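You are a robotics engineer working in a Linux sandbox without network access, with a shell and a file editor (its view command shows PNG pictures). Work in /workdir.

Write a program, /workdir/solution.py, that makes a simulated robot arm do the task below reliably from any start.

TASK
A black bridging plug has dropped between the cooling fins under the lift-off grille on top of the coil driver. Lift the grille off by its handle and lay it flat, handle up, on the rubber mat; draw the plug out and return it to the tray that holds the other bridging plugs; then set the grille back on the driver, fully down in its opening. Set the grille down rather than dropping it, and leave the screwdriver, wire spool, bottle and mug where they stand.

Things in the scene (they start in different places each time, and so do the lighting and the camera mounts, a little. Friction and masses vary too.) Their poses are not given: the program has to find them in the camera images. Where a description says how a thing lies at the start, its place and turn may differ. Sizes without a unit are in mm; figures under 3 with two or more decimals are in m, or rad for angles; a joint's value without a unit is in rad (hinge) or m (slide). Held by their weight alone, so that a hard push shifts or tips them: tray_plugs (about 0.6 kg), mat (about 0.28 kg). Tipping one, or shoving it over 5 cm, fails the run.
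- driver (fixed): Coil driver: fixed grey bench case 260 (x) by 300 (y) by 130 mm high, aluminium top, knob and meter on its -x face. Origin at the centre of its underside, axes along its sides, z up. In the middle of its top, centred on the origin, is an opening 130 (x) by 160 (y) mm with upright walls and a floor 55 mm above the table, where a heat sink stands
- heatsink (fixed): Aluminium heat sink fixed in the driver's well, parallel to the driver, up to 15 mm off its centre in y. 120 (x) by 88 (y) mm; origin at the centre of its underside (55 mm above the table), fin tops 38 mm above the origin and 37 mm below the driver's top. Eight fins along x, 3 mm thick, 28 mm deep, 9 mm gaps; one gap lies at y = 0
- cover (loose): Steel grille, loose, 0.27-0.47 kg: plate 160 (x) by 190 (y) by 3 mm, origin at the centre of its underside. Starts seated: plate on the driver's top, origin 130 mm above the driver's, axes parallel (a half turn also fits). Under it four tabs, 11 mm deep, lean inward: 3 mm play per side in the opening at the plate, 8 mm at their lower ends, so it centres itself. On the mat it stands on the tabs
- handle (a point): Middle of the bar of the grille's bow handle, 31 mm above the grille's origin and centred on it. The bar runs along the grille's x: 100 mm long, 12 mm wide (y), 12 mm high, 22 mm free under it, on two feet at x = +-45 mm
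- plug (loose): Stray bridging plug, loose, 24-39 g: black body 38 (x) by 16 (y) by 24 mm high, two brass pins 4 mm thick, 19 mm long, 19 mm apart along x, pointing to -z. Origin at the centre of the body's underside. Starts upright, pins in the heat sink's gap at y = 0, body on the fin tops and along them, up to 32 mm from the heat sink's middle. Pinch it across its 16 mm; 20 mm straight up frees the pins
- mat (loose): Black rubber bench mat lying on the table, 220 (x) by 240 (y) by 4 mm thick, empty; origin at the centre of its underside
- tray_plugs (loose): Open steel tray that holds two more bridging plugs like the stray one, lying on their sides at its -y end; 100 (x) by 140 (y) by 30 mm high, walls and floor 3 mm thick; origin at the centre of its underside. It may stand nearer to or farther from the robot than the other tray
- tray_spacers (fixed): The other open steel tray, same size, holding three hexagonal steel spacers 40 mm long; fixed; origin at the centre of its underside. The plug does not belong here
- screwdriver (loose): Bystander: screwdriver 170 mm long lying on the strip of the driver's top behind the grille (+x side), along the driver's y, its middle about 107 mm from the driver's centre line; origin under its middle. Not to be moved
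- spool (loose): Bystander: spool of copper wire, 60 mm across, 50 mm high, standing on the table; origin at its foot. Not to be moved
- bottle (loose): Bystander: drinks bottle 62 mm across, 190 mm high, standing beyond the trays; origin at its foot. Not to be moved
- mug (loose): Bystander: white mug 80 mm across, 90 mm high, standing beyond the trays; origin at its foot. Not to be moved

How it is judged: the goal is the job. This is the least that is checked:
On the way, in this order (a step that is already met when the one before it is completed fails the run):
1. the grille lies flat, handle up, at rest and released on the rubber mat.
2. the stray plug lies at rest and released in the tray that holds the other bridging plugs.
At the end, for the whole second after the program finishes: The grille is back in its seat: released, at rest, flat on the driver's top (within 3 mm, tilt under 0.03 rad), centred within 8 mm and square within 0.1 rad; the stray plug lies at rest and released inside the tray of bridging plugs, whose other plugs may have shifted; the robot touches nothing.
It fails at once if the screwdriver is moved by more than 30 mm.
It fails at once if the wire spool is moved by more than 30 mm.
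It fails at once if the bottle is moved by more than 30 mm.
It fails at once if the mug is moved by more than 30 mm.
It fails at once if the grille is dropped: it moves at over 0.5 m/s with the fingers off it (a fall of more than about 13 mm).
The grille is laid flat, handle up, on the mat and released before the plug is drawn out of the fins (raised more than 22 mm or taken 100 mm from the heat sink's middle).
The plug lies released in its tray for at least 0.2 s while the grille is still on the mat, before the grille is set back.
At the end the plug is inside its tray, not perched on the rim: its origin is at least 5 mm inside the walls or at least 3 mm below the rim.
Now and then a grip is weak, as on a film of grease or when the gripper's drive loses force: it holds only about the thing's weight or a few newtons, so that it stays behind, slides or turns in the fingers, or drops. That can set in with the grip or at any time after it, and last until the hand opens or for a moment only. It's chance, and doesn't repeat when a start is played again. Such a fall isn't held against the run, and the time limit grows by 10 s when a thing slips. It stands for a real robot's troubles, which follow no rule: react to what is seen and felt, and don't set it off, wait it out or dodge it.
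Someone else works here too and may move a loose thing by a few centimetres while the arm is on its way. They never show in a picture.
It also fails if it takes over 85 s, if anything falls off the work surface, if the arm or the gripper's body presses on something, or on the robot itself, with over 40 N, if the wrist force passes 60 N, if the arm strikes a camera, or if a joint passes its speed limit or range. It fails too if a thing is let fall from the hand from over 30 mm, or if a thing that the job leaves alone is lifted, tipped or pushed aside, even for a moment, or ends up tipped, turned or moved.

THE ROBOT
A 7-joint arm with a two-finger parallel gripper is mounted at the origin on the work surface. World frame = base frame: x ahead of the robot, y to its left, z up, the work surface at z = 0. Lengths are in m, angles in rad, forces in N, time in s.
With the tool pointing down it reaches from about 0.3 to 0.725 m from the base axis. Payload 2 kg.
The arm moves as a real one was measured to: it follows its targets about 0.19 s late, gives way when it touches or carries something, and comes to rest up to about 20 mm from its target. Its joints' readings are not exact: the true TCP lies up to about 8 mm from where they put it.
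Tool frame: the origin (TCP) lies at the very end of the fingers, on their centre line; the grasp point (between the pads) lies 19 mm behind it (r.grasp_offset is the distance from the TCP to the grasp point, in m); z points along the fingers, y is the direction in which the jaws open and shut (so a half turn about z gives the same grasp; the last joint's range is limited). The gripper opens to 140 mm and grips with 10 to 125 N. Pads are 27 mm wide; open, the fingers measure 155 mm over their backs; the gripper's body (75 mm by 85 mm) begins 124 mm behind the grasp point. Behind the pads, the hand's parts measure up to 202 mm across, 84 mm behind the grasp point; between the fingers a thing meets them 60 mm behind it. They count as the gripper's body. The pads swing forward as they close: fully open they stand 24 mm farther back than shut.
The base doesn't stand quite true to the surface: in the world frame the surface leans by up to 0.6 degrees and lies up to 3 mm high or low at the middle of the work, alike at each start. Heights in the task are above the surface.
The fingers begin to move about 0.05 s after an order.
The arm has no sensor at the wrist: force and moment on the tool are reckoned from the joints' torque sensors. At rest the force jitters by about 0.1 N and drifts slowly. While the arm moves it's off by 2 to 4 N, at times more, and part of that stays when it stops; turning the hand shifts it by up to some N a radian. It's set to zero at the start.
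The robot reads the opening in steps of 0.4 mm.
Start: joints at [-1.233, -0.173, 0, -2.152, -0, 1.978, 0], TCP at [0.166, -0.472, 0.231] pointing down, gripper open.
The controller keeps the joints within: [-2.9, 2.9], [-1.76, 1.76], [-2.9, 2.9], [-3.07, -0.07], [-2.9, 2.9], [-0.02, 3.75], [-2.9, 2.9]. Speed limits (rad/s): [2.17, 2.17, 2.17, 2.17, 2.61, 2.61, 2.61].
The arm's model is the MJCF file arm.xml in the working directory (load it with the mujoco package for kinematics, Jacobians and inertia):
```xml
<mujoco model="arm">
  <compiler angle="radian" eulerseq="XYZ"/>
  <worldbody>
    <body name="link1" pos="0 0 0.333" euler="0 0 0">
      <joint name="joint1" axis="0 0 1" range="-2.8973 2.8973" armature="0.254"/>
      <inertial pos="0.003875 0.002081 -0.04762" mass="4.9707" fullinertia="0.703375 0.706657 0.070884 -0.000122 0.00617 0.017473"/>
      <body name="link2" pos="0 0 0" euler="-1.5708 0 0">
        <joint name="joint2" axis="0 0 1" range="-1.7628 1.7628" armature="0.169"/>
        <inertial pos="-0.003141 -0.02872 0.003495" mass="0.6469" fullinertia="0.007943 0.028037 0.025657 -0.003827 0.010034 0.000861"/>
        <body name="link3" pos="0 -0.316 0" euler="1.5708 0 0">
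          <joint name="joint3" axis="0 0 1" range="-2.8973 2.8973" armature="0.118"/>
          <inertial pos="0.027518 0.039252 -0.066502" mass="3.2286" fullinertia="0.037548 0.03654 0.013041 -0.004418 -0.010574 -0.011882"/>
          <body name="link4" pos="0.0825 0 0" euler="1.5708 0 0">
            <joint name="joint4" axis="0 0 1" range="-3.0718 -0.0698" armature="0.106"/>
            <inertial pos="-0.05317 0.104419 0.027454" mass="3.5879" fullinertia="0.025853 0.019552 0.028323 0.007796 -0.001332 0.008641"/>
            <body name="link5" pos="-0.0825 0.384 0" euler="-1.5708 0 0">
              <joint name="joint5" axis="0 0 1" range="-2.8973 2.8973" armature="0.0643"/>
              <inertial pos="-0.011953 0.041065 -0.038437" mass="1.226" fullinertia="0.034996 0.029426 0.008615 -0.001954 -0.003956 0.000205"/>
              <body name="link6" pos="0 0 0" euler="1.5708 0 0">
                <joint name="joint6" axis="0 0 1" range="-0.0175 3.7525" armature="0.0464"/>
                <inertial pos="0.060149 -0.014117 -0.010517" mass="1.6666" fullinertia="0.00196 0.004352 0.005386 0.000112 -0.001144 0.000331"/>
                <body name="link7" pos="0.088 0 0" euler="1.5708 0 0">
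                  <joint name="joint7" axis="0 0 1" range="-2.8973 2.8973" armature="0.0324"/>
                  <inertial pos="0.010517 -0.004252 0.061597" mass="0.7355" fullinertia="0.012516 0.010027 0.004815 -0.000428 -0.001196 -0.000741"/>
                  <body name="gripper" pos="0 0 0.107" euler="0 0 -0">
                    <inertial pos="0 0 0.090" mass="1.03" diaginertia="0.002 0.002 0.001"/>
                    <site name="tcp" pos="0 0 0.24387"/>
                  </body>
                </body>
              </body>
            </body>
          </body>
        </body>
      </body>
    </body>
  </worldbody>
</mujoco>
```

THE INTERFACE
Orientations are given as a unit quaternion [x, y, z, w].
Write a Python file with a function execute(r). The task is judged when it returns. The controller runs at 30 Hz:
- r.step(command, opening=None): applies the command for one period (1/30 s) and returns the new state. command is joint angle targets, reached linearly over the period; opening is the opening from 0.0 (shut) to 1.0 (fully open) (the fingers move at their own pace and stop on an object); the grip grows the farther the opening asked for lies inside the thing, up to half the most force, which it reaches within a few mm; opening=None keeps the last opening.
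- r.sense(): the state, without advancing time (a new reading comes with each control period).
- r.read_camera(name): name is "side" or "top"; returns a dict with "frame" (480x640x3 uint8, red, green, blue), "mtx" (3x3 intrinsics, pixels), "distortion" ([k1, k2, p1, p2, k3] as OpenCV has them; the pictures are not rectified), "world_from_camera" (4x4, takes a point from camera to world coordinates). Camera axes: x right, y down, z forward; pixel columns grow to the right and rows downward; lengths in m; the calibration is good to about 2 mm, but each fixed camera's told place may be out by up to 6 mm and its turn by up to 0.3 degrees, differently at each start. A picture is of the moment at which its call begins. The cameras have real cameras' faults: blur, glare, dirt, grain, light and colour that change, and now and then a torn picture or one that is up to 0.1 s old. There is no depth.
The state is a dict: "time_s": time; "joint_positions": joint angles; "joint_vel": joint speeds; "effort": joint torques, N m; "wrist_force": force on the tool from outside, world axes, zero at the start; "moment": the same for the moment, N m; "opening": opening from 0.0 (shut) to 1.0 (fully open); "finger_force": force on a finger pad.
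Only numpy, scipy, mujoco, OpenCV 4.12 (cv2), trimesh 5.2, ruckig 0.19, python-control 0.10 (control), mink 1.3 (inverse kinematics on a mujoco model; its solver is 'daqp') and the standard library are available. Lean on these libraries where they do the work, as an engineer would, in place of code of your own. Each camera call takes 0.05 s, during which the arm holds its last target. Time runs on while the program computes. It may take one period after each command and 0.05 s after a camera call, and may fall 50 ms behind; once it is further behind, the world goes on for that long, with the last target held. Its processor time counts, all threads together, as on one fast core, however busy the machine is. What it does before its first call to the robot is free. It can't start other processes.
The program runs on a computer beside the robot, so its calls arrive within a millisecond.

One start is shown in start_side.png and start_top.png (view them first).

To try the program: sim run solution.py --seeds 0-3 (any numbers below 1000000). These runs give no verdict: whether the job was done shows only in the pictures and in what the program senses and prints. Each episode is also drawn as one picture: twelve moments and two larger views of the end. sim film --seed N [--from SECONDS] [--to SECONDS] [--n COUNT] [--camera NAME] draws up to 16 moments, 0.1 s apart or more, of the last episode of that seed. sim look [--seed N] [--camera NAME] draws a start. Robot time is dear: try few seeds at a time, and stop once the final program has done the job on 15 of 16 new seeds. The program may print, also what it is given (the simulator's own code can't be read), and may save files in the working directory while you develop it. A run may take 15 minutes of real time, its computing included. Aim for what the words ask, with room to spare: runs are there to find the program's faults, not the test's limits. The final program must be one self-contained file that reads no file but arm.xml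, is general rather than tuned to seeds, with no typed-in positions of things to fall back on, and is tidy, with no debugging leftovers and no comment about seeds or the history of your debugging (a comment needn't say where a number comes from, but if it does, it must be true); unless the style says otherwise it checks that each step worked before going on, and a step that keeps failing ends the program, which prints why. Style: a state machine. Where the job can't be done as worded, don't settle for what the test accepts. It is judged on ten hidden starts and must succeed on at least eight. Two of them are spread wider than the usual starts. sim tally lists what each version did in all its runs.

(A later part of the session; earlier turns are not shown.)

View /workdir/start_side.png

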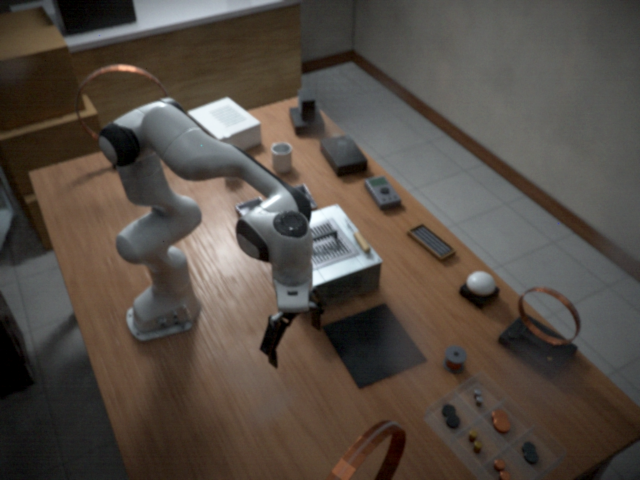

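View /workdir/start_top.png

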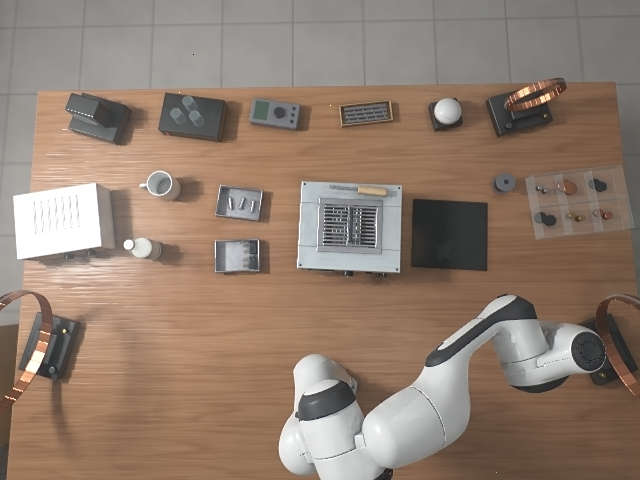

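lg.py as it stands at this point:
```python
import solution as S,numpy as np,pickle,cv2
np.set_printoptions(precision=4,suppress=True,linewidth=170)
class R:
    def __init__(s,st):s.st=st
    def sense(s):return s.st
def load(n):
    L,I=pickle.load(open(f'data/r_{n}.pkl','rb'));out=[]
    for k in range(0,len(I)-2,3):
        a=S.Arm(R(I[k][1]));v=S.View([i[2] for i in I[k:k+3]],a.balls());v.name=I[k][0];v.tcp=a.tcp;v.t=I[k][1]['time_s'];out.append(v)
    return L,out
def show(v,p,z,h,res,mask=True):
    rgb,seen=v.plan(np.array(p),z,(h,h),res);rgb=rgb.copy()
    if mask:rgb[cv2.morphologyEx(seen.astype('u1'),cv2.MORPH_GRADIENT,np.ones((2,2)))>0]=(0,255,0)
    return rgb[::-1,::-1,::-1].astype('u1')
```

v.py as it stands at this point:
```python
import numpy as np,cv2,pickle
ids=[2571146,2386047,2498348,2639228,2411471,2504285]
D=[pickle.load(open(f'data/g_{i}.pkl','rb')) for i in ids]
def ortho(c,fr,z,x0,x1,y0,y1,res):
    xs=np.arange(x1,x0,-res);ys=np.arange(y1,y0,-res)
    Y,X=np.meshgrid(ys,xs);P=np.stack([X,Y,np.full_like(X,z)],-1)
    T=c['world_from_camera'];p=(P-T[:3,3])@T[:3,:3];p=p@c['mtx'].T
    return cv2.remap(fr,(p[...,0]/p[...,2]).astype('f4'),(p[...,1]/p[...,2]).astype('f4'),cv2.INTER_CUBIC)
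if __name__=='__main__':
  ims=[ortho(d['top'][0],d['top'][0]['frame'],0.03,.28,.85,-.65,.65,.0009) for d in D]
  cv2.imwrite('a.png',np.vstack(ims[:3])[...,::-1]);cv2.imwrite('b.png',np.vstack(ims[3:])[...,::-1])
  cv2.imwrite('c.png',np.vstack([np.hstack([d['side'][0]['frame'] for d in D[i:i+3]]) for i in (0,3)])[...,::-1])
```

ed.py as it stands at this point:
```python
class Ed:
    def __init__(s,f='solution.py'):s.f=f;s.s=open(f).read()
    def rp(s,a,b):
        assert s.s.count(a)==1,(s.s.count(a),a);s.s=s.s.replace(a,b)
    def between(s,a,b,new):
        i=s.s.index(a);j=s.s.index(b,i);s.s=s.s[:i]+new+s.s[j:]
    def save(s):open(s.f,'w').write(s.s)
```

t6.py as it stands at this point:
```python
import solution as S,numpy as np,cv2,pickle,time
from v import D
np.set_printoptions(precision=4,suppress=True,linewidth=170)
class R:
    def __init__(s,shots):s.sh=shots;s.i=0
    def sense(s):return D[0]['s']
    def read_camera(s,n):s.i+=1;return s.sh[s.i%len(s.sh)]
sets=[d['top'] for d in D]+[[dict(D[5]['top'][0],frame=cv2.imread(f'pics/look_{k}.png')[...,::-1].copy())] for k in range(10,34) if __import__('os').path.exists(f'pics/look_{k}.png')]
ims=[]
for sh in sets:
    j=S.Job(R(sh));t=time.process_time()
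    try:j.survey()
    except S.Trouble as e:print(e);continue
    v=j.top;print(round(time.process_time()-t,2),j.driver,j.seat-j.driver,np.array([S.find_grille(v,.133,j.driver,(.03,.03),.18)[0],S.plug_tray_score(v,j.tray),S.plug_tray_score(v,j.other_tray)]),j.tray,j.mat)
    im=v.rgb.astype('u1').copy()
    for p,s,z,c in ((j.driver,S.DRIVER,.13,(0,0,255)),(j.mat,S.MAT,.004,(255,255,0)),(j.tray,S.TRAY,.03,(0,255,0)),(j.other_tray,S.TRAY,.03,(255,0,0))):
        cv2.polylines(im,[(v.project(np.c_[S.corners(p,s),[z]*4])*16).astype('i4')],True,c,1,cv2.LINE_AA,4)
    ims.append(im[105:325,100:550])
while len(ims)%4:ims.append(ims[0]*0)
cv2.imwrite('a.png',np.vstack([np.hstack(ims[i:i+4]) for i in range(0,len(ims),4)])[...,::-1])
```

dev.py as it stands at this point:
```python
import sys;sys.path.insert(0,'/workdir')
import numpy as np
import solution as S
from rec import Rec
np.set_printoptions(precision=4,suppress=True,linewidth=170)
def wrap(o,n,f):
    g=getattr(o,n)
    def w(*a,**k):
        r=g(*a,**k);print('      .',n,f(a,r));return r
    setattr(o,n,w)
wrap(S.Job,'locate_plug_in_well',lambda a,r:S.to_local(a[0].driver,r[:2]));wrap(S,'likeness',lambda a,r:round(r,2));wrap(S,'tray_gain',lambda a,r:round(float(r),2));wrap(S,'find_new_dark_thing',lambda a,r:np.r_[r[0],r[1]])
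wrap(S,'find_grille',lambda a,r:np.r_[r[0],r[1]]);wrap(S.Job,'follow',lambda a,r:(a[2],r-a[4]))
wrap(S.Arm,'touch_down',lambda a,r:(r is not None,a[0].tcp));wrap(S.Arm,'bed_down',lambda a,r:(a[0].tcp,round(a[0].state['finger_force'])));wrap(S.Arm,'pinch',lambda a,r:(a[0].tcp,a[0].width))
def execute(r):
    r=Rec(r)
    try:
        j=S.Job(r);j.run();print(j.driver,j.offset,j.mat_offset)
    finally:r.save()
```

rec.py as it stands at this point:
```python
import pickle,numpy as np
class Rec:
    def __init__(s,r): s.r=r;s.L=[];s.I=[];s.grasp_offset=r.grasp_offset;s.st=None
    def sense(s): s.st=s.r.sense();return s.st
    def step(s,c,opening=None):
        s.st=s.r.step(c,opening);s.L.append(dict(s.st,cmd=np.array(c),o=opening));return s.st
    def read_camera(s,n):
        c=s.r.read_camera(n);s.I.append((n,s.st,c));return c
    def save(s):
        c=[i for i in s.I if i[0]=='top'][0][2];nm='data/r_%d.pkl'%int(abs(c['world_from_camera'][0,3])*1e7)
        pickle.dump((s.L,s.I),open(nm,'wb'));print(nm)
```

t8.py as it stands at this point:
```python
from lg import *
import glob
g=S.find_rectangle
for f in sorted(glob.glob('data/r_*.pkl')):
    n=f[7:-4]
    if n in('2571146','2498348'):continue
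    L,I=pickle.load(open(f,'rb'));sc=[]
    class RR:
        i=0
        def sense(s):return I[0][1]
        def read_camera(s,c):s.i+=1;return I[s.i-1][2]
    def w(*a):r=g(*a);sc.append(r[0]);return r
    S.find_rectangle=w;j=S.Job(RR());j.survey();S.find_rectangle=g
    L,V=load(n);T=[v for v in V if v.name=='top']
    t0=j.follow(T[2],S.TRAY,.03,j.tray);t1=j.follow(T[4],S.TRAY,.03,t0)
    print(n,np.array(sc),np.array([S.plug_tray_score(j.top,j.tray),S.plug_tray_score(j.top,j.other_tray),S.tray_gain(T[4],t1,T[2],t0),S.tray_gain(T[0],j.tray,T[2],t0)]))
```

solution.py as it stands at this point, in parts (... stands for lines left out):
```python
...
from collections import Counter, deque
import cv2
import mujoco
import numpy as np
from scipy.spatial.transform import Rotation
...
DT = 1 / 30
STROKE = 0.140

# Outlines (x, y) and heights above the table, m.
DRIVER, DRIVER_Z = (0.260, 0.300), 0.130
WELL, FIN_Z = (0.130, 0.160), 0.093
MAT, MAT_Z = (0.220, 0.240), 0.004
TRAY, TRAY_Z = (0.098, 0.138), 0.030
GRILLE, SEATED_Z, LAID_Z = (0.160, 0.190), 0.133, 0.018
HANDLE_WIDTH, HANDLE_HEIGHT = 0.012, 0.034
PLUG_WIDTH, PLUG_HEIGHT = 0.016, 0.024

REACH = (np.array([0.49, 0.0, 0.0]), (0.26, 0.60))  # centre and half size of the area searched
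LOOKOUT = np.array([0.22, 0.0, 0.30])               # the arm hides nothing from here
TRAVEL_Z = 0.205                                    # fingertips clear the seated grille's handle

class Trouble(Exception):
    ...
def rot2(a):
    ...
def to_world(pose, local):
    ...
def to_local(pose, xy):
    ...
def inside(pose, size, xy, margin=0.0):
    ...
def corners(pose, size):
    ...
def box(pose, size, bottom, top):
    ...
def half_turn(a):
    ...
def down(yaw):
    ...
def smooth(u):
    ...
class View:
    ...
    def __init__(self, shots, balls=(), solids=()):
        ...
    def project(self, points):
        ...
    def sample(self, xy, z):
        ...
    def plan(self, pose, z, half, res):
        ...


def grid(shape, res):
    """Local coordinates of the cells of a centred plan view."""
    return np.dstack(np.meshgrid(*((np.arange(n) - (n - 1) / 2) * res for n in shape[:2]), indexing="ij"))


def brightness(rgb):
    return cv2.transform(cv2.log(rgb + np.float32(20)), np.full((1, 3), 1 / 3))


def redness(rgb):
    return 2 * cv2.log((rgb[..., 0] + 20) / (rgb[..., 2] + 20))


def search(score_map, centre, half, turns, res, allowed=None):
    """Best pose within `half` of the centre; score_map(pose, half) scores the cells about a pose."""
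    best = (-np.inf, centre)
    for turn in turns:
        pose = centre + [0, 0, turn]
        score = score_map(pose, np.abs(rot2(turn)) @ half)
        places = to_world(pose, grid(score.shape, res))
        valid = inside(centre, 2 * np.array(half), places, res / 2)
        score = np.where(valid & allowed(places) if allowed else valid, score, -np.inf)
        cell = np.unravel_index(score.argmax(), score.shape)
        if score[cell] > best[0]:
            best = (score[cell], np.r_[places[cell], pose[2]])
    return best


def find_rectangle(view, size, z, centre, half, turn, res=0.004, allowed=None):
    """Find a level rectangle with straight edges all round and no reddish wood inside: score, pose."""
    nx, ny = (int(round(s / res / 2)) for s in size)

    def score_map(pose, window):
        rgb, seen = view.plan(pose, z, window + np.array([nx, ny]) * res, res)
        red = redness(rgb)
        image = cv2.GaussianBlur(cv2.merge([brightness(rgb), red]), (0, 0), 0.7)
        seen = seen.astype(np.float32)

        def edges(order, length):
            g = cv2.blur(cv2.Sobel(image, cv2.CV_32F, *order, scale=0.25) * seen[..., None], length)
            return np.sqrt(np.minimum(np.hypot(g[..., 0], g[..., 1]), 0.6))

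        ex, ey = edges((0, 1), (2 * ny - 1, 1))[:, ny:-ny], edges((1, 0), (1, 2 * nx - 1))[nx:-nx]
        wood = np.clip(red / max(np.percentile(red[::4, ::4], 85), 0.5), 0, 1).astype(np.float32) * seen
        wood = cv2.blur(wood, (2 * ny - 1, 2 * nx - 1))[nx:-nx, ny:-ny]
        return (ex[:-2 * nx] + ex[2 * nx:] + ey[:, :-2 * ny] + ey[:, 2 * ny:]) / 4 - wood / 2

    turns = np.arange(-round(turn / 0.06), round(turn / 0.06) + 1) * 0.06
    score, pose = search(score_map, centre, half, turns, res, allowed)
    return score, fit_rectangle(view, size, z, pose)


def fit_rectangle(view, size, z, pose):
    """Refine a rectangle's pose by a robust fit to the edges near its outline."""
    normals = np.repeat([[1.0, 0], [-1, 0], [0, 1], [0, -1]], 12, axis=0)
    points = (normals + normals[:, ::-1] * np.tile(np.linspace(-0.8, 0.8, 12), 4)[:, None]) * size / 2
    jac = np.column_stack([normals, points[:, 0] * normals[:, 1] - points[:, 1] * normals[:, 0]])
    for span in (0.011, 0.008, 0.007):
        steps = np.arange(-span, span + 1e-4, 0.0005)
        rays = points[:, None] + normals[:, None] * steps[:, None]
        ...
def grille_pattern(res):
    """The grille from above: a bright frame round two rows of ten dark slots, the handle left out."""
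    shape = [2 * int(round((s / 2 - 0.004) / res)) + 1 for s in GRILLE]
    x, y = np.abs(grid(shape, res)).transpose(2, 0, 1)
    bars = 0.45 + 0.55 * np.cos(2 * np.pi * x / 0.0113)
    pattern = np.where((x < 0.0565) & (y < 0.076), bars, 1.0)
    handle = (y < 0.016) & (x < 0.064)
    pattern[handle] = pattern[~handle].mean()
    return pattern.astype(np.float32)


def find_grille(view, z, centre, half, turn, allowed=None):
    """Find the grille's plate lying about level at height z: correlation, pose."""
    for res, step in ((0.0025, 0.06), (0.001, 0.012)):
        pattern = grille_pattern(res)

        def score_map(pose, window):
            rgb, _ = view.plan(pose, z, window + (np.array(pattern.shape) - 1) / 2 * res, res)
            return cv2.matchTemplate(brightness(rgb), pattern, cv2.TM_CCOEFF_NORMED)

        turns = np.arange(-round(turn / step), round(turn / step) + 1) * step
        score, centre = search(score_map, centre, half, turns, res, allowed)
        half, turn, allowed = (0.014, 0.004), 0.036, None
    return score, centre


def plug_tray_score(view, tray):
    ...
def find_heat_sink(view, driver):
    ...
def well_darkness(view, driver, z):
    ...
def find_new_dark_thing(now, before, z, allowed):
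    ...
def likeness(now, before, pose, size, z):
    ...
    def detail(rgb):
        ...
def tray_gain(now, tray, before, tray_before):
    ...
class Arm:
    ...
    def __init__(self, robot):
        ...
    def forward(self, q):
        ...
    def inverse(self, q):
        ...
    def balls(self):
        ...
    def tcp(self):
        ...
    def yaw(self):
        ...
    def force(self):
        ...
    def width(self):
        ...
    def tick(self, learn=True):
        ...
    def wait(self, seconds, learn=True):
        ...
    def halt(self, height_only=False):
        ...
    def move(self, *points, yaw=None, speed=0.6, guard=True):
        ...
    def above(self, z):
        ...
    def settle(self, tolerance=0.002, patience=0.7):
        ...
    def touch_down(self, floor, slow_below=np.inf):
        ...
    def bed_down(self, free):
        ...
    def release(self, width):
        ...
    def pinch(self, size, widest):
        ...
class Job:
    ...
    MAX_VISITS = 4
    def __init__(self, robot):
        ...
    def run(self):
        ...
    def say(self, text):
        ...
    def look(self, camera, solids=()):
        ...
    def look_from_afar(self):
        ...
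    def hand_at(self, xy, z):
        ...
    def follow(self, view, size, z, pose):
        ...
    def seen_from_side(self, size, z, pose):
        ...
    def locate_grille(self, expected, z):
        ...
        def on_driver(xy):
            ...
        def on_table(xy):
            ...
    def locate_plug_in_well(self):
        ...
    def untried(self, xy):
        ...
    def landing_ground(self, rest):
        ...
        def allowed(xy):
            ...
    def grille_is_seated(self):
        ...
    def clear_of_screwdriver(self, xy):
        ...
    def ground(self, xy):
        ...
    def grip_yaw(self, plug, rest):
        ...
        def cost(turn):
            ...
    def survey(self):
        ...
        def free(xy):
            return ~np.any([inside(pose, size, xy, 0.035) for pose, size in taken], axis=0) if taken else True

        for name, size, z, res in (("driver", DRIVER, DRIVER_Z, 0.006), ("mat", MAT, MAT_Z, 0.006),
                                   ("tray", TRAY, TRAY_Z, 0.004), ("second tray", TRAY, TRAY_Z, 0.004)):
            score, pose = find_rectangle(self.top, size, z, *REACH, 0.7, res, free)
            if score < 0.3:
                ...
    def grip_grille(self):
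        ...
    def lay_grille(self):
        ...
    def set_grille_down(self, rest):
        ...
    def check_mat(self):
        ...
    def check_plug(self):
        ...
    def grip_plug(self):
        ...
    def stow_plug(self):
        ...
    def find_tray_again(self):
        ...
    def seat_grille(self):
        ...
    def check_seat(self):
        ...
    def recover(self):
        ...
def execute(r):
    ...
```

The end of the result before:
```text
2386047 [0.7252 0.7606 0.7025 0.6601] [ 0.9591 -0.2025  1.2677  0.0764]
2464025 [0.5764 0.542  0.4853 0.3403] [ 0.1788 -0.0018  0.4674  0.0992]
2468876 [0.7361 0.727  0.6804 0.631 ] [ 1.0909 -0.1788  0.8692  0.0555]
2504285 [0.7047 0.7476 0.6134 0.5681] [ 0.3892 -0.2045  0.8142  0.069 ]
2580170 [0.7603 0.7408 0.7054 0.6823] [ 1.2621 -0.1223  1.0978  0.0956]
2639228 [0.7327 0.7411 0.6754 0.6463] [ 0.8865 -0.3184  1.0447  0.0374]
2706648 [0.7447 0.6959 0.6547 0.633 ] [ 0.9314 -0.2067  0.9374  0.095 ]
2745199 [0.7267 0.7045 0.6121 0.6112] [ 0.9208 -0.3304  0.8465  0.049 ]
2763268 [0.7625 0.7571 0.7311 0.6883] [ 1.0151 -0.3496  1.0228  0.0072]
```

```bash
cd /workdir; cat > t9.py <<'E'
from lg import *
import glob,sys
from v import D
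from multiprocessing import Pool
sets=[d['top'][:3] for d in D]+[[dict(D[5]['top'][0],frame=cv2.imread(f'pics/look_{k}.png')[...,::-1].copy())]*3 for k in range(2,26,2)]
for n in (2464025,2745199):sets.append([i[2] for i in pickle.load(open(f'data/r_{n}.pkl','rb'))[1][:3]])
class RR:
    def __init__(s,sh):s.sh=sh;s.i=0
    def sense(s):return D[0]['s']
    def read_camera(s,n):s.i+=1;return s.sh[s.i%3]
def glare(sh,c,amp):
    Y,X=np.mgrid[:480,:640];g=amp*np.exp(-((X-c[0])**2+(Y-c[1])**2)/2/70**2)[...,None]
    return [dict(s,frame=(255*(((s['frame']/255)**2.2+g).clip(0,1))**(1/2.2)).astype('u1')) for s in sh]
def job(k):
    j=S.Job(RR(sets[k]));j.survey();out=[]
    for amp,w in ((0,0),(.45,0),(.45,1),(.65,0),(.65,1),(.5,2),(.5,3)):
        c=j.top.project(np.r_[(j.tray,j.other_tray,j.driver,j.mat)[w][:2],0]);sc=[];g=S.find_rectangle
        def f(*a):r=g(*a);sc.append(r[0]);return r
        S.find_rectangle=f;i=S.Job(RR(glare(sets[k],c,amp)))
        try:
            i.survey();e=max(np.abs(a-b)[:2].max() for a,b in((i.tray,j.tray),(i.driver,j.driver),(i.mat,j.mat)))
            out.append('%s%.2f/%+.2f'%('!' if e>.007 else ' ',min(sc),S.plug_tray_score(i.top,j.tray)-S.plug_tray_score(i.top,j.other_tray)))
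        except S.Trouble:out.append('X%.2f      '%min(sc))
        S.find_rectangle=g
    return ' '.join(out),i.top.rgb if k else None
R_=Pool(4).map(job,range(len(sets)))
for r in R_:print(r[0])
cv2.imwrite('a.png',np.hstack([sets[-2][0]['frame'],glare(sets[3],(220,220),.65)[0]['frame']])[...,::-1])
E
OMP_NUM_THREADS=1 python t9.py
```

View /workdir/a.png

```text
 0.55/+1.26  0.37/+0.42  0.34/+0.48 X0.30       X0.28        0.41/+0.78  0.47/+1.26
 0.66/+1.17  0.39/+0.39  0.41/+0.45 X0.30        0.33/+0.28  0.46/+0.59  0.50/+1.16
 0.67/+1.33  0.41/+0.49  0.40/+0.58  0.32/+0.21  0.32/+0.39  0.47/+0.80  0.44/+1.26
 0.65/+1.21  0.37/+0.44  0.38/+0.46  0.31/+0.27  0.32/+0.32  0.46/+0.69  0.38/+1.13
 0.71/+1.16  0.38/+0.43  0.43/+0.47  0.30/+0.26  0.32/+0.33  0.50/+0.84  0.42/+1.15
 0.57/+0.60  0.32/+0.18  0.37/+0.19 X0.20       X0.26        0.44/+0.44  0.44/+0.59
 0.71/+1.40  0.42/+0.47  0.45/+0.54  0.32/+0.23  0.35/+0.32  0.51/+0.86  0.48/+1.30
 0.67/+1.39  0.38/+0.46  0.42/+0.56  0.30/+0.24  0.32/+0.39  0.50/+0.68  0.49/+1.37
 0.63/+1.14  0.39/+0.34  0.38/+0.50 X0.26       X0.26        0.49/+0.75  0.43/+1.09
 0.67/+1.46  0.40/+0.52  0.42/+0.58  0.31/+0.24  0.31/+0.34  0.47/+0.75  0.52/+1.44
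 0.67/+0.78  0.39/+0.22  0.36/+0.27  0.30/+0.09 X0.25        0.44/+0.41  0.48/+0.77
 0.66/+0.80  0.38/+0.27  0.41/+0.26 X0.27        0.33/+0.17  0.49/+0.37  0.40/+0.79
 0.66/+1.59  0.39/+0.60  0.41/+0.71  0.31/+0.32 X0.29        0.50/+0.88  0.45/+1.53
 0.62/+1.24  0.41/+0.49  0.42/+0.86  0.34/+0.30  0.34/+0.63  0.47/+0.78  0.43/+1.19
 0.69/+1.17  0.38/+0.23  0.42/+0.23  0.32/+0.15  0.32/+0.12  0.49/+0.79  0.42/+1.16
 0.64/+1.24  0.34/+0.43  0.39/+0.44 X0.29        0.34/+0.32  0.43/+0.58  0.38/+1.13
 0.68/+1.28  0.38/+0.45  0.43/+0.56  0.30/+0.25 X0.30        0.54/+1.01  0.47/+1.27
 0.54/+1.05 !0.32/+0.48 !0.36/+0.51 X0.29       X0.29        0.40/+0.61  0.36/+1.01
 0.34/+0.18 X0.17       X0.24       X0.27       X0.18       X0.23        0.31/+0.19
 0.61/+1.25  0.37/+0.40  0.36/+0.51 X0.26       X0.26        0.46/+0.67  0.39/+1.18
```

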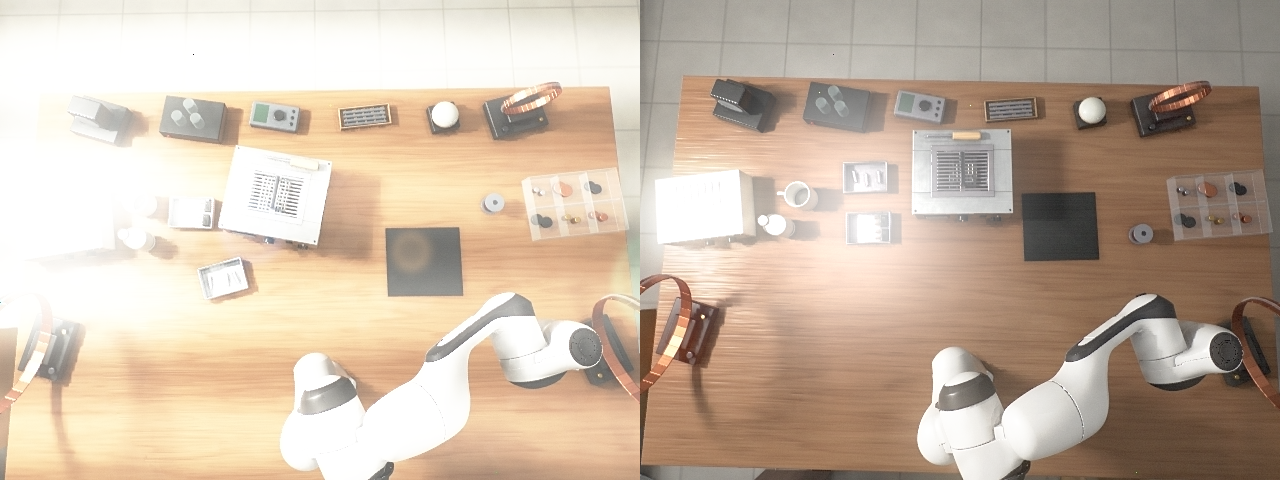

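```bash
cd /workdir; sed -i 's/if score < 0.3:/if score < 0.15:/' solution.py; OMP_NUM_THREADS=1 python t9.py | cut -c1-100; cp solution.py s_bak.py; python - <<'E'
from ed import Ed
e=Ed()
e.between("def brightness","def search",'''def stretch(rgb):
    """Logarithmic in the shadows, with the highlights spread out so that detail survives glare."""
    return cv2.log(rgb + np.float32(20)) - np.float32(0.3) * cv2.log(np.float32(275) - rgb)


def brightness(rgb):
    return cv2.transform(stretch(rgb), np.full((1, 3), 0.8 / 3))


def redness(rgb):
    level = stretch(rgb)
    return 1.6 * (level[..., 0] - level[..., 2])


''')
e.save()
E
echo; OMP_NUM_THREADS=1 python t9.py; python t8.py
```

```text
 0.55/+1.26  0.37/+0.42  0.34/+0.48  0.30/+0.15  0.28/+0.26  0.41/+0.78  0.47/+1.26
 0.66/+1.17  0.39/+0.39  0.41/+0.45  0.30/+0.19  0.33/+0.28  0.46/+0.59  0.50/+1.16
 0.67/+1.33  0.41/+0.49  0.40/+0.58  0.32/+0.21  0.32/+0.39  0.47/+0.80  0.44/+1.26
 0.65/+1.21  0.37/+0.44  0.38/+0.46  0.31/+0.27  0.32/+0.32  0.46/+0.69  0.38/+1.13
 0.71/+1.16  0.38/+0.43  0.43/+0.47  0.30/+0.26  0.32/+0.33  0.50/+0.84  0.42/+1.15
 0.57/+0.60  0.32/+0.18  0.37/+0.19  0.20/+0.05  0.26/+0.09  0.44/+0.44  0.44/+0.59
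 0.71/+1.40  0.42/+0.47  0.45/+0.54  0.32/+0.23  0.35/+0.32  0.51/+0.86  0.48/+1.30
 0.67/+1.39  0.38/+0.46  0.42/+0.56  0.30/+0.24  0.32/+0.39  0.50/+0.68  0.49/+1.37
 0.63/+1.14  0.39/+0.34  0.38/+0.50  0.26/+0.16  0.26/+0.32  0.49/+0.75  0.43/+1.09
 0.67/+1.46  0.40/+0.52  0.42/+0.58  0.31/+0.24  0.31/+0.34  0.47/+0.75  0.52/+1.44
 0.67/+0.78  0.39/+0.22  0.36/+0.27  0.30/+0.09  0.25/+0.15  0.44/+0.41  0.48/+0.77
 0.66/+0.80  0.38/+0.27  0.41/+0.26  0.27/+0.16  0.33/+0.17  0.49/+0.37  0.40/+0.79
 0.66/+1.59  0.39/+0.60  0.41/+0.71  0.31/+0.32  0.29/+0.51  0.50/+0.88  0.45/+1.53
 0.62/+1.24  0.41/+0.49  0.42/+0.86  0.34/+0.30  0.34/+0.63  0.47/+0.78  0.43/+1.19
 0.69/+1.17  0.38/+0.23  0.42/+0.23  0.32/+0.15  0.32/+0.12  0.49/+0.79  0.42/+1.16
 0.64/+1.24  0.34/+0.43  0.39/+0.44  0.29/+0.34  0.34/+0.32  0.43/+0.58  0.38/+1.13
 0.68/+1.28  0.38/+0.45  0.43/+0.56  0.30/+0.25  0.30/+0.39  0.54/+1.01  0.47/+1.27
 0.54/+1.05 !0.32/+0.48 !0.36/+0.51  0.29/+0.34 !0.29/+0.42  0.40/+0.61  0.36/+1.01
 0.34/+0.18 !0.17/+0.00  0.22/+0.03 X0.14       X0.14        0.23/+0.04  0.31/+0.19
 0.61/+1.25  0.37/+0.40  0.36/+0.51  0.26/+0.21  0.26/+0.35  0.46/+0.67  0.39/+1.18

 0.58/+1.58  0.47/+0.80  0.46/+0.87  0.47/+0.39  0.46/+0.53  0.49/+1.22  0.58/+1.58
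 0.71/+1.34  0.56/+0.71  0.57/+0.78  0.47/+0.47  0.52/+0.52  0.58/+0.89  0.70/+1.33
 0.69/+1.55  0.54/+0.83  0.53/+0.94  0.50/+0.46  0.49/+0.69  0.55/+1.15  0.56/+1.48
 0.66/+1.35  0.47/+0.77  0.48/+0.72  0.47/+0.56  0.48/+0.60  0.53/+0.90  0.46/+1.27
 0.71/+1.30  0.50/+0.71  0.52/+0.71  0.46/+0.56  0.50/+0.59  0.63/+1.02  0.52/+1.29
 0.67/+0.99  0.50/+0.51  0.56/+0.56  0.33/+0.24  0.44/+0.33  0.63/+0.84  0.60/+0.99
 0.75/+1.60  0.59/+0.85  0.61/+0.85  0.50/+0.55  0.57/+0.66  0.62/+1.16  0.62/+1.52
 0.68/+1.53 !0.51/+0.76  0.51/+0.83  0.46/+0.48 !0.49/+0.65  0.57/+0.92  0.65/+1.51
 0.69/+1.54  0.57/+0.74  0.58/+0.91  0.42/+0.44  0.43/+0.65  0.61/+1.24  0.55/+1.49
 0.69/+1.73  0.54/+0.91  0.54/+0.96  0.49/+0.52  0.48/+0.63  0.56/+1.18  0.68/+1.70
 0.73/+1.19  0.55/+0.52  0.55/+0.60  0.48/+0.27  0.39/+0.38  0.63/+0.79  0.72/+1.18
 0.72/+1.21  0.56/+0.65  0.55/+0.71  0.44/+0.45  0.51/+0.53  0.58/+0.84  0.49/+1.21
 0.67/+1.70  0.52/+0.91  0.54/+0.92  0.48/+0.63  0.48/+0.76  0.58/+1.08  0.58/+1.64
 0.62/+1.48 !0.55/+0.85  0.52/+1.27  0.52/+0.59  0.54/+0.99 !0.50/+1.14  0.52/+1.44
 0.71/+1.45  0.50/+0.70  0.53/+0.70  0.49/+0.50  0.51/+0.48  0.59/+1.23  0.53/+1.43
 0.64/+1.37  0.43/+0.68  0.45/+0.64  0.43/+0.65  0.44/+0.52  0.47/+0.81  0.45/+1.28
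 0.68/+1.52 !0.51/+0.83 !0.55/+0.89  0.46/+0.56 !0.48/+0.65  0.63/+1.30  0.61/+1.52
 0.53/+1.19 !0.40/+0.93 !0.40/+0.81 !0.42/+0.71 !0.39/+0.73 !0.42/+0.89  0.43/+1.15
 0.47/+0.42 !0.29/+0.02  0.34/+0.10 !0.21/-0.00 !0.24/+0.02  0.36/+0.12  0.47/+0.43
 0.65/+1.83  0.53/+0.86  0.53/+0.96  0.44/+0.54  0.43/+0.68  0.55/+1.24  0.48/+1.76
2386047 [0.7674 0.765  0.7324 0.7071] [ 1.0486 -0.2808  1.4552  0.0158]
2464025 [0.7198 0.7002 0.6507 0.4676] [ 0.3978 -0.0194  0.5699  0.074 ]
2468876 [0.7295 0.7265 0.6994 0.6648] [ 1.3844 -0.2497  1.2446  0.0341]
2504285 [0.7648 0.7549 0.6833 0.6673] [ 0.714  -0.2771  0.9064  0.0445]
2580170 [0.7519 0.7465 0.7432 0.7012] [ 1.3143 -0.2073  1.2385  0.1024]
2639228 [0.726  0.7394 0.6924 0.6536] [ 0.9221 -0.4199  1.1497  0.0219]
2706648 [0.7455 0.7146 0.7197 0.6904] [ 1.1788 -0.3522  1.0986  0.1034]
2745199 [0.7378 0.7062 0.6525 0.6479] [ 1.2585 -0.5691  1.2326  0.0658]
2763268 [0.7592 0.7616 0.7669 0.722 ] [ 1.0843 -0.4774  1.1657  0.0243]
```

```bash
cd /workdir; sed -i "s/'!' if e>.007 else ' '/'!%d '%(e*1e3) if e>.007 else ' '/" t9.py; OMP_NUM_THREADS=1 python t9.py | grep '!'; sed -i 's/if score < 0.15:/if score < 0.2:/' solution.py
cat > t10.py <<'E'
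from lg import *
import glob
ims=[]
for f in sorted(glob.glob('data/r_*.pkl')):
    n=f[7:-4]
    if n in('2571146','2498348'):continue
    L,V=load(n);d=S.find_rectangle(V[0],S.DRIVER,.13,*S.REACH,.7,.006)[1]
    g=S.find_heat_sink(V[4],d);c=int(round(g*1e3))+52;A=S.well_darkness(V[4],d,.113);B=S.well_darkness(V[5],d,.105)
    pk=lambda M:(M[12:-12,c].argmax()-33,round(float(M[12:-12,c].max()),2))
    x=pk(A+B)[0]/1e3;print(n,g,pk(A),pk(B),pk(A+B),round(float(S.find_grille(V[0],.133,d,(.03,.03),.18)[0]),2),round(float(S.find_grille(V[4],.133,d,(.13,.15),.5)[0]),2))
    r=[]
    for v,z in((V[4],.117),(V[5],.105)):
        o=S.find_rectangle(v,S.WELL,.13,d,(.028,.028),0,.002)[1];im=show(v,[*o[:2],d[2]],z,.09,.0009,0).astype('f4');im=np.ascontiguousarray((im*130/im[60:-60,60:-60].mean()).clip(0,255).astype('u1'))
        cv2.rectangle(im,(int(100-(g+.008)/.0009),int(100-(x+.019)/.0009)),(int(100-(g-.008)/.0009),int(100-(x-.019)/.0009)),(0,255,0));r.append(im)
    ims.append(np.vstack(r))
while len(ims)%9:ims.append(ims[0]*0)
cv2.imwrite('a.png',np.vstack([np.hstack(ims[i:i+9]) for i in range(0,len(ims),9)]))
E
python t10.py
```

View /workdir/a.png

```text
 0.68/+1.53 !21 0.51/+0.76  0.51/+0.83  0.46/+0.48 !20 0.49/+0.65  0.57/+0.92  0.65/+1.51
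 0.62/+1.48 !28 0.55/+0.85  0.52/+1.27  0.52/+0.59  0.54/+0.99 !28 0.50/+1.14  0.52/+1.44
 0.68/+1.52 !26 0.51/+0.83 !26 0.55/+0.89  0.46/+0.56 !26 0.48/+0.65  0.63/+1.30  0.61/+1.52
 0.53/+1.19 !25 0.40/+0.93 !25 0.40/+0.81 !25 0.42/+0.71 !25 0.39/+0.73 !25 0.42/+0.89  0.43/+1.15
 0.47/+0.42 !27 0.29/+0.02  0.34/+0.10 !213 0.21/-0.00 !224 0.24/+0.02  0.36/+0.12  0.47/+0.43
2386047 -0.002 (np.int64(-13), 0.08) (np.int64(-15), 0.38) (np.int64(-14), 0.46) 0.8 0.51
2464025 0.011 (np.int64(-24), 0.32) (np.int64(-22), 0.17) (np.int64(-23), 0.48) 0.73 0.39
2468876 -0.011 (np.int64(-10), 0.25) (np.int64(33), 0.01) (np.int64(-10), 0.26) 0.79 0.42
2504285 -0.004 (np.int64(-30), 0.35) (np.int64(-33), 0.95) (np.int64(-33), 1.29) 0.76 0.44
2580170 -0.009000000000000001 (np.int64(-24), 0.35) (np.int64(-27), 0.53) (np.int64(-26), 0.87) 0.77 0.44
2639228 -0.002 (np.int64(-22), 0.4) (np.int64(-23), 0.57) (np.int64(-22), 0.97) 0.75 0.42
2706648 0.002 (np.int64(11), 0.25) (np.int64(11), 0.38) (np.int64(11), 0.63) 0.77 0.4
2745199 0.013000000000000001 (np.int64(-32), 0.36) (np.int64(-28), 0.21) (np.int64(-29), 0.57) 0.76 0.39
2763268 -0.011 (np.int64(20), 0.26) (np.int64(23), 0.43) (np.int64(22), 0.69) 0.81 0.46
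```

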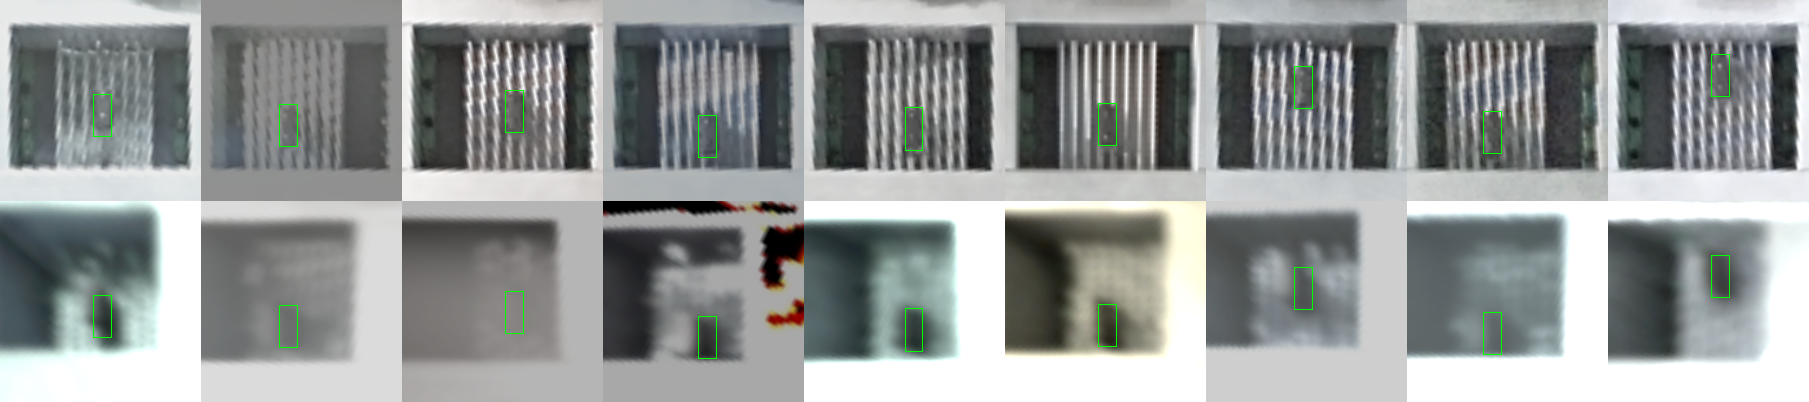

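```bash
cd /workdir; sed '/^R_=Pool/,$d' t9.py > t9b.py; cat > t11.py <<'E'
from t9b import *
rows=[]
for k in (7,13,16,17,18):
    j=S.Job(RR(sets[k]));j.survey();i=S.Job(RR(glare(sets[k],j.top.project(np.r_[j.tray[:2],0]),.45)));i.survey();r=[]
    for q in (j,i):
        im=cv2.resize(q.top.rgb.astype('u1'),None,fx=3,fy=3,interpolation=cv2.INTER_CUBIC)
        cv2.polylines(im,[((q.top.project(np.c_[S.corners(q.tray,S.TRAY),[.03]*4])*3+1)*16).astype('i4')],True,(0,255,0),1,cv2.LINE_AA,4)
        u,v=(j.top.project(np.r_[j.tray[:2],.03])*3).astype(int);r.append(im[v-130:v+130,u-170:u+170,::-1])
    rows.append(np.vstack(r))
cv2.imwrite('a.png',np.hstack(rows))
E
python t11.py
```

View /workdir/a.png

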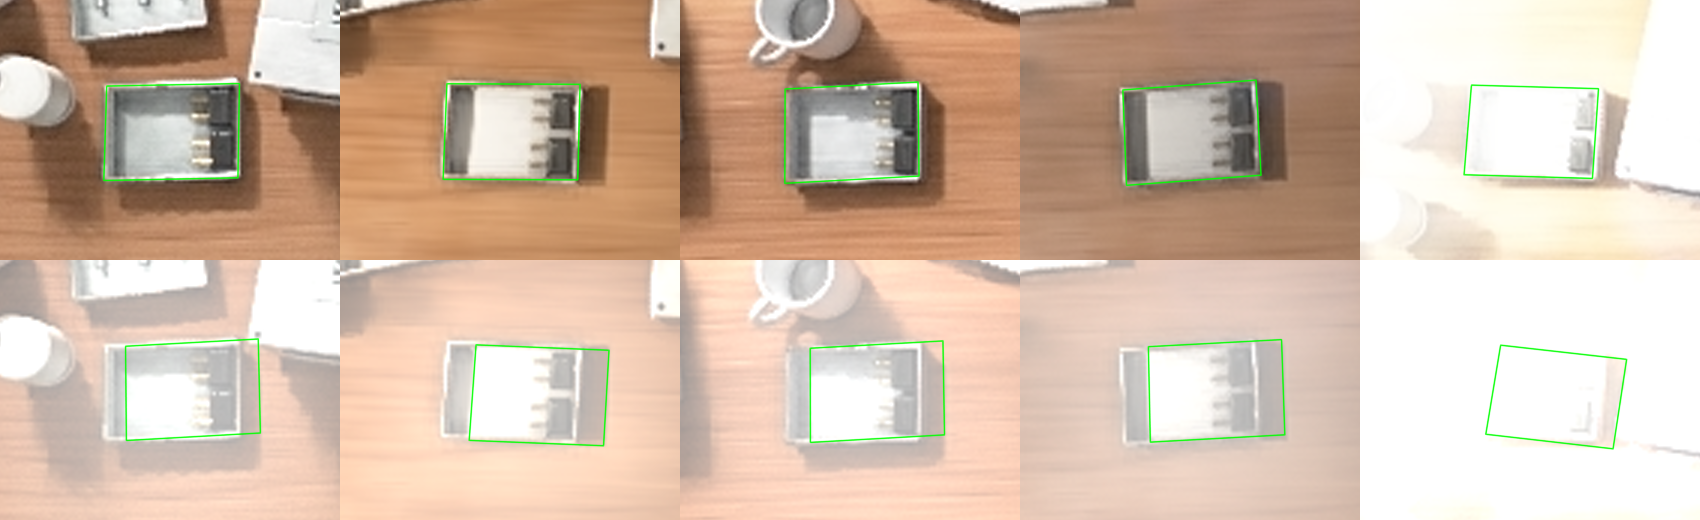

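```bash
cd /workdir; python - <<'E'
from ed import Ed
e=Ed()
e.between("def find_rectangle","    turns = np.arange(-round(turn / 0.06)",'''def find_rectangle(view, size, z, centre, half, turn, res=0.004, allowed=None):
    """Find a level rectangle with straight edges all round and no reddish wood inside: score, pose.

    A tray also scores for its thin bright rim, which tells it from its own shadow.
    """
    nx, ny = (int(round(s / res / 2)) for s in size)

    def score_map(pose, window):
        rgb, seen = view.plan(pose, z, window + np.array([nx, ny]) * res, res)
        light, red, seen = brightness(rgb), redness(rgb), seen.astype(np.float32)
        image = cv2.GaussianBlur(cv2.merge([light, red]), (0, 0), 0.7)

        def edges(axis, length):
            g = cv2.blur(cv2.Sobel(image, cv2.CV_32F, axis, 1 - axis, scale=0.25) * seen[..., None], length)
            strength = np.sqrt(np.minimum(np.hypot(g[..., 0], g[..., 1]), 0.6))
            if size != TRAY:
                return strength
            line = cv2.blur(light, length)
            rim = line - np.maximum(np.roll(line, 2, axis), np.roll(line, -2, axis))
            return 0.75 * strength + 0.6 * np.sqrt(np.clip(rim, 0, 0.4)) * seen

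        ex, ey = edges(0, (2 * ny - 1, 1))[:, ny:-ny], edges(1, (1, 2 * nx - 1))[nx:-nx]
        wood = np.clip(red / max(np.percentile(red[::4, ::4], 85), 0.5), 0, 1).astype(np.float32) * seen
        wood = cv2.blur(wood, (2 * ny - 1, 2 * nx - 1))[nx:-nx, ny:-ny]
        return (ex[:-2 * nx] + ex[2 * nx:] + ey[:, :-2 * ny] + ey[:, 2 * ny:]) / 4 - wood / 2

''')
e.rp('''        half, turn, allowed = (0.014, 0.004), 0.036, None
    return score, centre''','''        half, turn, allowed = (0.014, 0.004), 0.036, None
    across = brightness(view.plan(centre, z, (0.050, 0.070), 0.001)[0]).mean(axis=1)
    slots = np.corrcoef(across, np.cos(2 * np.pi * np.arange(-50, 51) * 0.001 / SLOT_PITCH))[0, 1]
    return (score + np.nan_to_num(slots)) / 2, centre''')
e.rp("x / 0.0113)","x / SLOT_PITCH)")
e.rp("HANDLE_WIDTH, HANDLE_HEIGHT = 0.012, 0.034","HANDLE_WIDTH, HANDLE_HEIGHT, SLOT_PITCH = 0.012, 0.034, 0.0113")
e.save()
E
OMP_NUM_THREADS=1 python t9.py; python t10.py | awk '{print $(NF-1),$NF}'; python t8.py; python t6.py | cut -c1-60 | head -3
```

```text
 0.55/+1.58  0.44/+0.80  0.43/+0.87  0.42/+0.39  0.38/+0.53  0.47/+1.22  0.54/+1.58
 0.72/+1.33  0.55/+0.71  0.55/+0.78  0.44/+0.47  0.49/+0.52  0.61/+0.88  0.71/+1.32
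 0.67/+1.57  0.51/+0.84  0.50/+0.94  0.50/+0.47  0.48/+0.69  0.53/+1.16  0.56/+1.50
 0.63/+1.34  0.46/+0.76  0.46/+0.71  0.45/+0.56  0.45/+0.59  0.51/+0.90  0.46/+1.26
 0.64/+1.32  0.48/+0.72  0.49/+0.73  0.47/+0.57  0.43/+0.60  0.57/+1.04  0.52/+1.32
 0.70/+0.99  0.52/+0.51  0.54/+0.56  0.34/+0.24  0.39/+0.33  0.64/+0.84  0.60/+0.99
 0.70/+1.61  0.57/+0.86  0.57/+0.86  0.50/+0.56  0.47/+0.67  0.61/+1.16  0.62/+1.53
 0.74/+1.54  0.60/+0.77  0.62/+0.83  0.54/+0.48  0.52/+0.65  0.67/+0.92  0.65/+1.52
 0.63/+1.54  0.56/+0.73  0.50/+0.91  0.47/+0.44  0.35/+0.64  0.60/+1.24  0.55/+1.49
 0.66/+1.73  0.56/+0.91  0.54/+0.97  0.51/+0.52  0.42/+0.63  0.59/+1.19  0.66/+1.71
 0.66/+1.19  0.54/+0.52  0.45/+0.60  0.40/+0.27  0.30/+0.38  0.63/+0.79  0.66/+1.18
 0.70/+1.21  0.57/+0.65  0.56/+0.71  0.46/+0.45  0.50/+0.54  0.59/+0.84  0.49/+1.20
 0.71/+1.70  0.58/+0.91  0.54/+0.92  0.55/+0.63  0.42/+0.76  0.63/+1.08  0.58/+1.64
 0.57/+1.49  0.51/+0.86  0.50/+1.27  0.54/+0.60  0.48/+0.99  0.49/+1.14  0.52/+1.44
 0.67/+1.44  0.53/+0.70  0.51/+0.70  0.49/+0.50  0.46/+0.48  0.59/+1.22  0.53/+1.43
 0.62/+1.37  0.47/+0.68  0.46/+0.65  0.45/+0.65  0.44/+0.52  0.50/+0.81  0.45/+1.27
 0.71/+1.52  0.57/+0.83  0.58/+0.88  0.54/+0.56  0.43/+0.65  0.66/+1.29  0.61/+1.52
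 0.50/+1.18  0.36/+0.93  0.37/+0.81  0.41/+0.71  0.36/+0.73  0.40/+0.89  0.43/+1.15
 0.50/+0.42  0.25/+0.02  0.30/+0.10 X0.16       X0.18        0.34/+0.12  0.50/+0.43
 0.64/+1.82  0.56/+0.86  0.52/+0.96  0.46/+0.53  0.43/+0.68  0.55/+1.23  0.48/+1.75
0.89 0.27
0.84 0.2
0.89 0.23
0.86 0.22
0.88 0.21
0.83 0.18
0.86 0.21
0.86 0.22
0.9 0.25
2386047 [0.7674 0.765  0.7327 0.7173] [ 1.0482 -0.2804  1.4602  0.0153]
2464025 [0.7198 0.7002 0.5706 0.497 ] [ 0.3988 -0.0194  0.5755  0.0708]
2468876 [0.7295 0.7265 0.7146 0.6357] [ 1.3834 -0.2497  1.2445  0.0269]
2504285 [0.7648 0.7549 0.7253 0.6951] [ 0.7143 -0.2777  0.9057  0.0462]
2580170 [0.7519 0.7465 0.8356 0.7796] [ 1.3167 -0.2142  1.2435  0.0212]
2639228 [0.726  0.7394 0.6403 0.6208] [ 0.9114 -0.4199  1.1505  0.0254]
2706648 [0.7455 0.7146 0.754  0.7381] [ 1.1777 -0.3522  1.0944  0.0912]
2745199 [0.7378 0.7062 0.699  0.6438] [ 1.2597 -0.5584  1.2322  0.069 ]
2763268 [0.7592 0.7616 0.738  0.7088] [ 1.084  -0.4774  1.1788  0.0255]
Traceback (most recent call last):
  File "/workdir/t6.py", line 14, in <module>
    v=j.top;print(round(time.process_time()-t,2),j.driver,j.seat-j.driver,np.array([S.find_grille(v,.133,j.driver,(.03,.03),.18)[0],S.plug_tray_score(v,j.tray),S.plug_tray_score(v,j.other_tray)]),j.tray,j.mat)
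                                                          ^^^^^^
AttributeError: 'Job' object has no attribute 'seat'
```

```bash
cd /workdir; cat > inj.py <<'E'
import sys;sys.path.insert(0,'/workdir')
import dev,solution as S,numpy as np
from rec import Rec
class Inj(Rec):
    n=0;j=None
    def step(s,c,opening=None):
        j=s.j
        if s.n<=0 and j and j.arm.held_width and s.todo and j.driver is not None:
            p=j.arm.tcp-j.offset;l=S.to_local(j.driver,p[:2]);what='plug' if j.before_plug and not j.plug_stowed else 'back' if j.plug_stowed else 'out'
            if s.todo[0][0]==what and eval(s.todo[0][1],dict(y=l[1],z=p[2])):print('INJECT',s.todo.pop(0));s.n=14;s.w=j.arm.width
        s.n-=1
        if s.n>0:
            st=Rec.step(s,c,(s.w+.008)/.14);return dict(st,opening=s.w/.14 if s.n>7 else 0.)
        return Rec.step(s,c,opening)
def execute(r):
    r=Inj(r);r.todo=eval(open('inj.txt').read())
    try:
        r.j=j=S.Job(r);j.run()
    finally:r.save()
E
echo "[('plug','y>.07')]" > inj.txt; sim run inj.py --seeds 13;  echo "[('out','y<-.02')]" > inj.txt; sim run inj.py --seeds 11
```

```text
seed 13: ran (48.26 s, 0.86 s of it while the program computed)
  peaks (forces smoothed over 0.04 s; joint_speed as a share of its limit): {'wrist_N': 10.44, 'joint_speed': 0.76}; upsets: ['mat was moved 32 mm at 9.5 s']
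  printed:
      0.0 s  survey
      0.0 s  grip_grille
          . follow ((0.22, 0.24), array([ 0.0002,  0.0002, -0.0029]))
          . touch_down (True, array([0.6514, 0.0634, 0.1356]))
          . pinch (array([0.6521, 0.0537, 0.1439]), 0.009431999999999998)
      8.4 s  lay_grille
          . follow ((0.22, 0.24), array([-0.0166, -0.0261,  0.0004]))
     11.1 s  the mat has been moved
          . touch_down (True, array([ 0.582 , -0.2885,  0.028 ]))
          . bed_down (array([ 0.5821, -0.2886,  0.0278]), 18)
     14.6 s  check_mat
          . find_grille [ 0.8966  0.5845 -0.2763 -0.143 ]
          . follow ((0.22, 0.24), array([-0.0008, -0.0012,  0.0048]))
     17.0 s  check_plug
          . follow ((0.098, 0.138), array([ 0.0002,  0.0001, -0.0008]))
          . locate_plug_in_well [-0.029  0.013]
     17.0 s  grip_plug
          . touch_down (False, array([0.6242, 0.0693, 0.1046]))
          . pinch (array([0.6247, 0.0694, 0.1049]), 0.012576)
     21.6 s  stow_plug
    INJECT ('plug', 'y>.07')
     22.8 s  stow_plug failed: it slipped out of the fingers
     22.8 s  recover
     23.3 s  check_plug
          . follow ((0.098, 0.138), array([-0.0001,  0.0014, -0.0201]))
          . tray_gain 0.08
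          . find_new_dark_thing [0.0162 0.5915 0.4068 0.1557]
          . find_new_dark_thing [0.0341 0.59   0.1183 0.0953]
          . locate_plug_in_well [-0.003  0.013]
     25.5 s  grip_plug
          . touch_down (False, array([0.6499, 0.0667, 0.1049]))
     31.0 s  grip_plug failed: the fingers closed to 0 mm
     31.0 s  recover
     31.5 s  check_plug
          . follow ((0.098, 0.138), array([ 0.0001, -0.0009,  0.0046]))
          . tray_gain 0.09
          . find_new_dark_thing [0.009  0.5199 0.1445 1.2174]
          . find_new_dark_thing [ 0.0494  0.5842  0.0336 -1.2542]
          . locate_plug_in_well [-0.024  0.013]
     33.7 s  grip_plug
          . touch_down (False, array([0.6289, 0.069 , 0.1046]))
     38.8 s  grip_plug failed: the fingers closed to 0 mm
     38.8 s  recover
     39.3 s  check_plug
          . follow ((0.098, 0.138), array([ 0.0003, -0.    , -0.0063]))
          . tray_gain 0.08
          . find_new_dark_thing [0.0104 0.5301 0.1633 1.1935]
          . find_new_dark_thing [ 0.0467  0.5829  0.0306 -1.1751]
          . locate_plug_in_well [0.018 0.013]
     41.4 s  grip_plug
          . touch_down (False, array([0.6706, 0.0651, 0.1045]))
     46.5 s  grip_plug failed: the fingers closed to 0 mm
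     46.5 s  recover
    Giving up: check_plug keeps failing.
    data/r_2745199.pkl
seed 13 drawn, picture: /workdir/pics/film_20_13.png
1 run
seed 11: ran (36.61 s, 0.89 s of it while the program computed)
  peaks (forces smoothed over 0.04 s; joint_speed as a share of its limit): {'wrist_N': 7.92, 'joint_speed': 0.76}
  printed:
      0.0 s  survey
      0.0 s  grip_grille
          . follow ((0.22, 0.24), array([-0.0002, -0.    , -0.0002]))
          . touch_down (True, array([0.5641, 0.1458, 0.1346]))
          . pinch (array([0.5674, 0.146 , 0.1414]), 0.009825)
      7.4 s  lay_grille
    INJECT ('out', 'y<-.02')
      8.5 s  lay_grille failed: it slipped out of the fingers
      8.5 s  recover
      9.0 s  check_mat
          . find_grille [ 0.6523  0.5642  0.1541 -0.22  ]
          . follow ((0.22, 0.24), array([-0.0002,  0.0001, -0.0001]))
     10.7 s  the grille is not on the mat
     10.7 s  grip_grille
          . follow ((0.22, 0.24), array([ 0.0005, -0.0001,  0.0011]))
          . touch_down (True, array([0.5674, 0.1546, 0.1427]))
     16.5 s  grip_grille failed: the fingers closed to 0 mm
     16.5 s  recover
     17.0 s  check_mat
          . find_grille [ 0.6815  0.5558  0.1508 -0.208 ]
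          . follow ((0.22, 0.24), array([-0.0005, -0.    , -0.0007]))
     19.0 s  the grille is not on the mat
     19.0 s  grip_grille
          . follow ((0.22, 0.24), array([0.0005, 0.0001, 0.0009]))
          . touch_down (True, array([0.5588, 0.1511, 0.1443]))
     24.6 s  grip_grille failed: the fingers closed to 0 mm
     24.6 s  recover
     25.1 s  check_mat
          . find_grille [ 0.6796  0.5573  0.1505 -0.208 ]
          . follow ((0.22, 0.24), array([-0.0002, -0.    ,  0.0006]))
     27.0 s  the grille is not on the mat
     27.0 s  grip_grille
          . follow ((0.22, 0.24), array([-0.0001,  0.    ,  0.0003]))
          . touch_down (True, array([0.5603, 0.1507, 0.1443]))
     32.7 s  grip_grille failed: the fingers closed to 0 mm
     32.7 s  recover
     33.2 s  check_mat
          . find_grille [ 0.6846  0.5587  0.1502 -0.208 ]
          . follow ((0.22, 0.24), array([ 0.0002, -0.0001, -0.001 ]))
     35.2 s  the grille is not on the mat
    Giving up: grip_grille keeps failing.
    data/r_2464025.pkl
seed 11 drawn, picture: /workdir/pics/film_21_11.png
1 run
```

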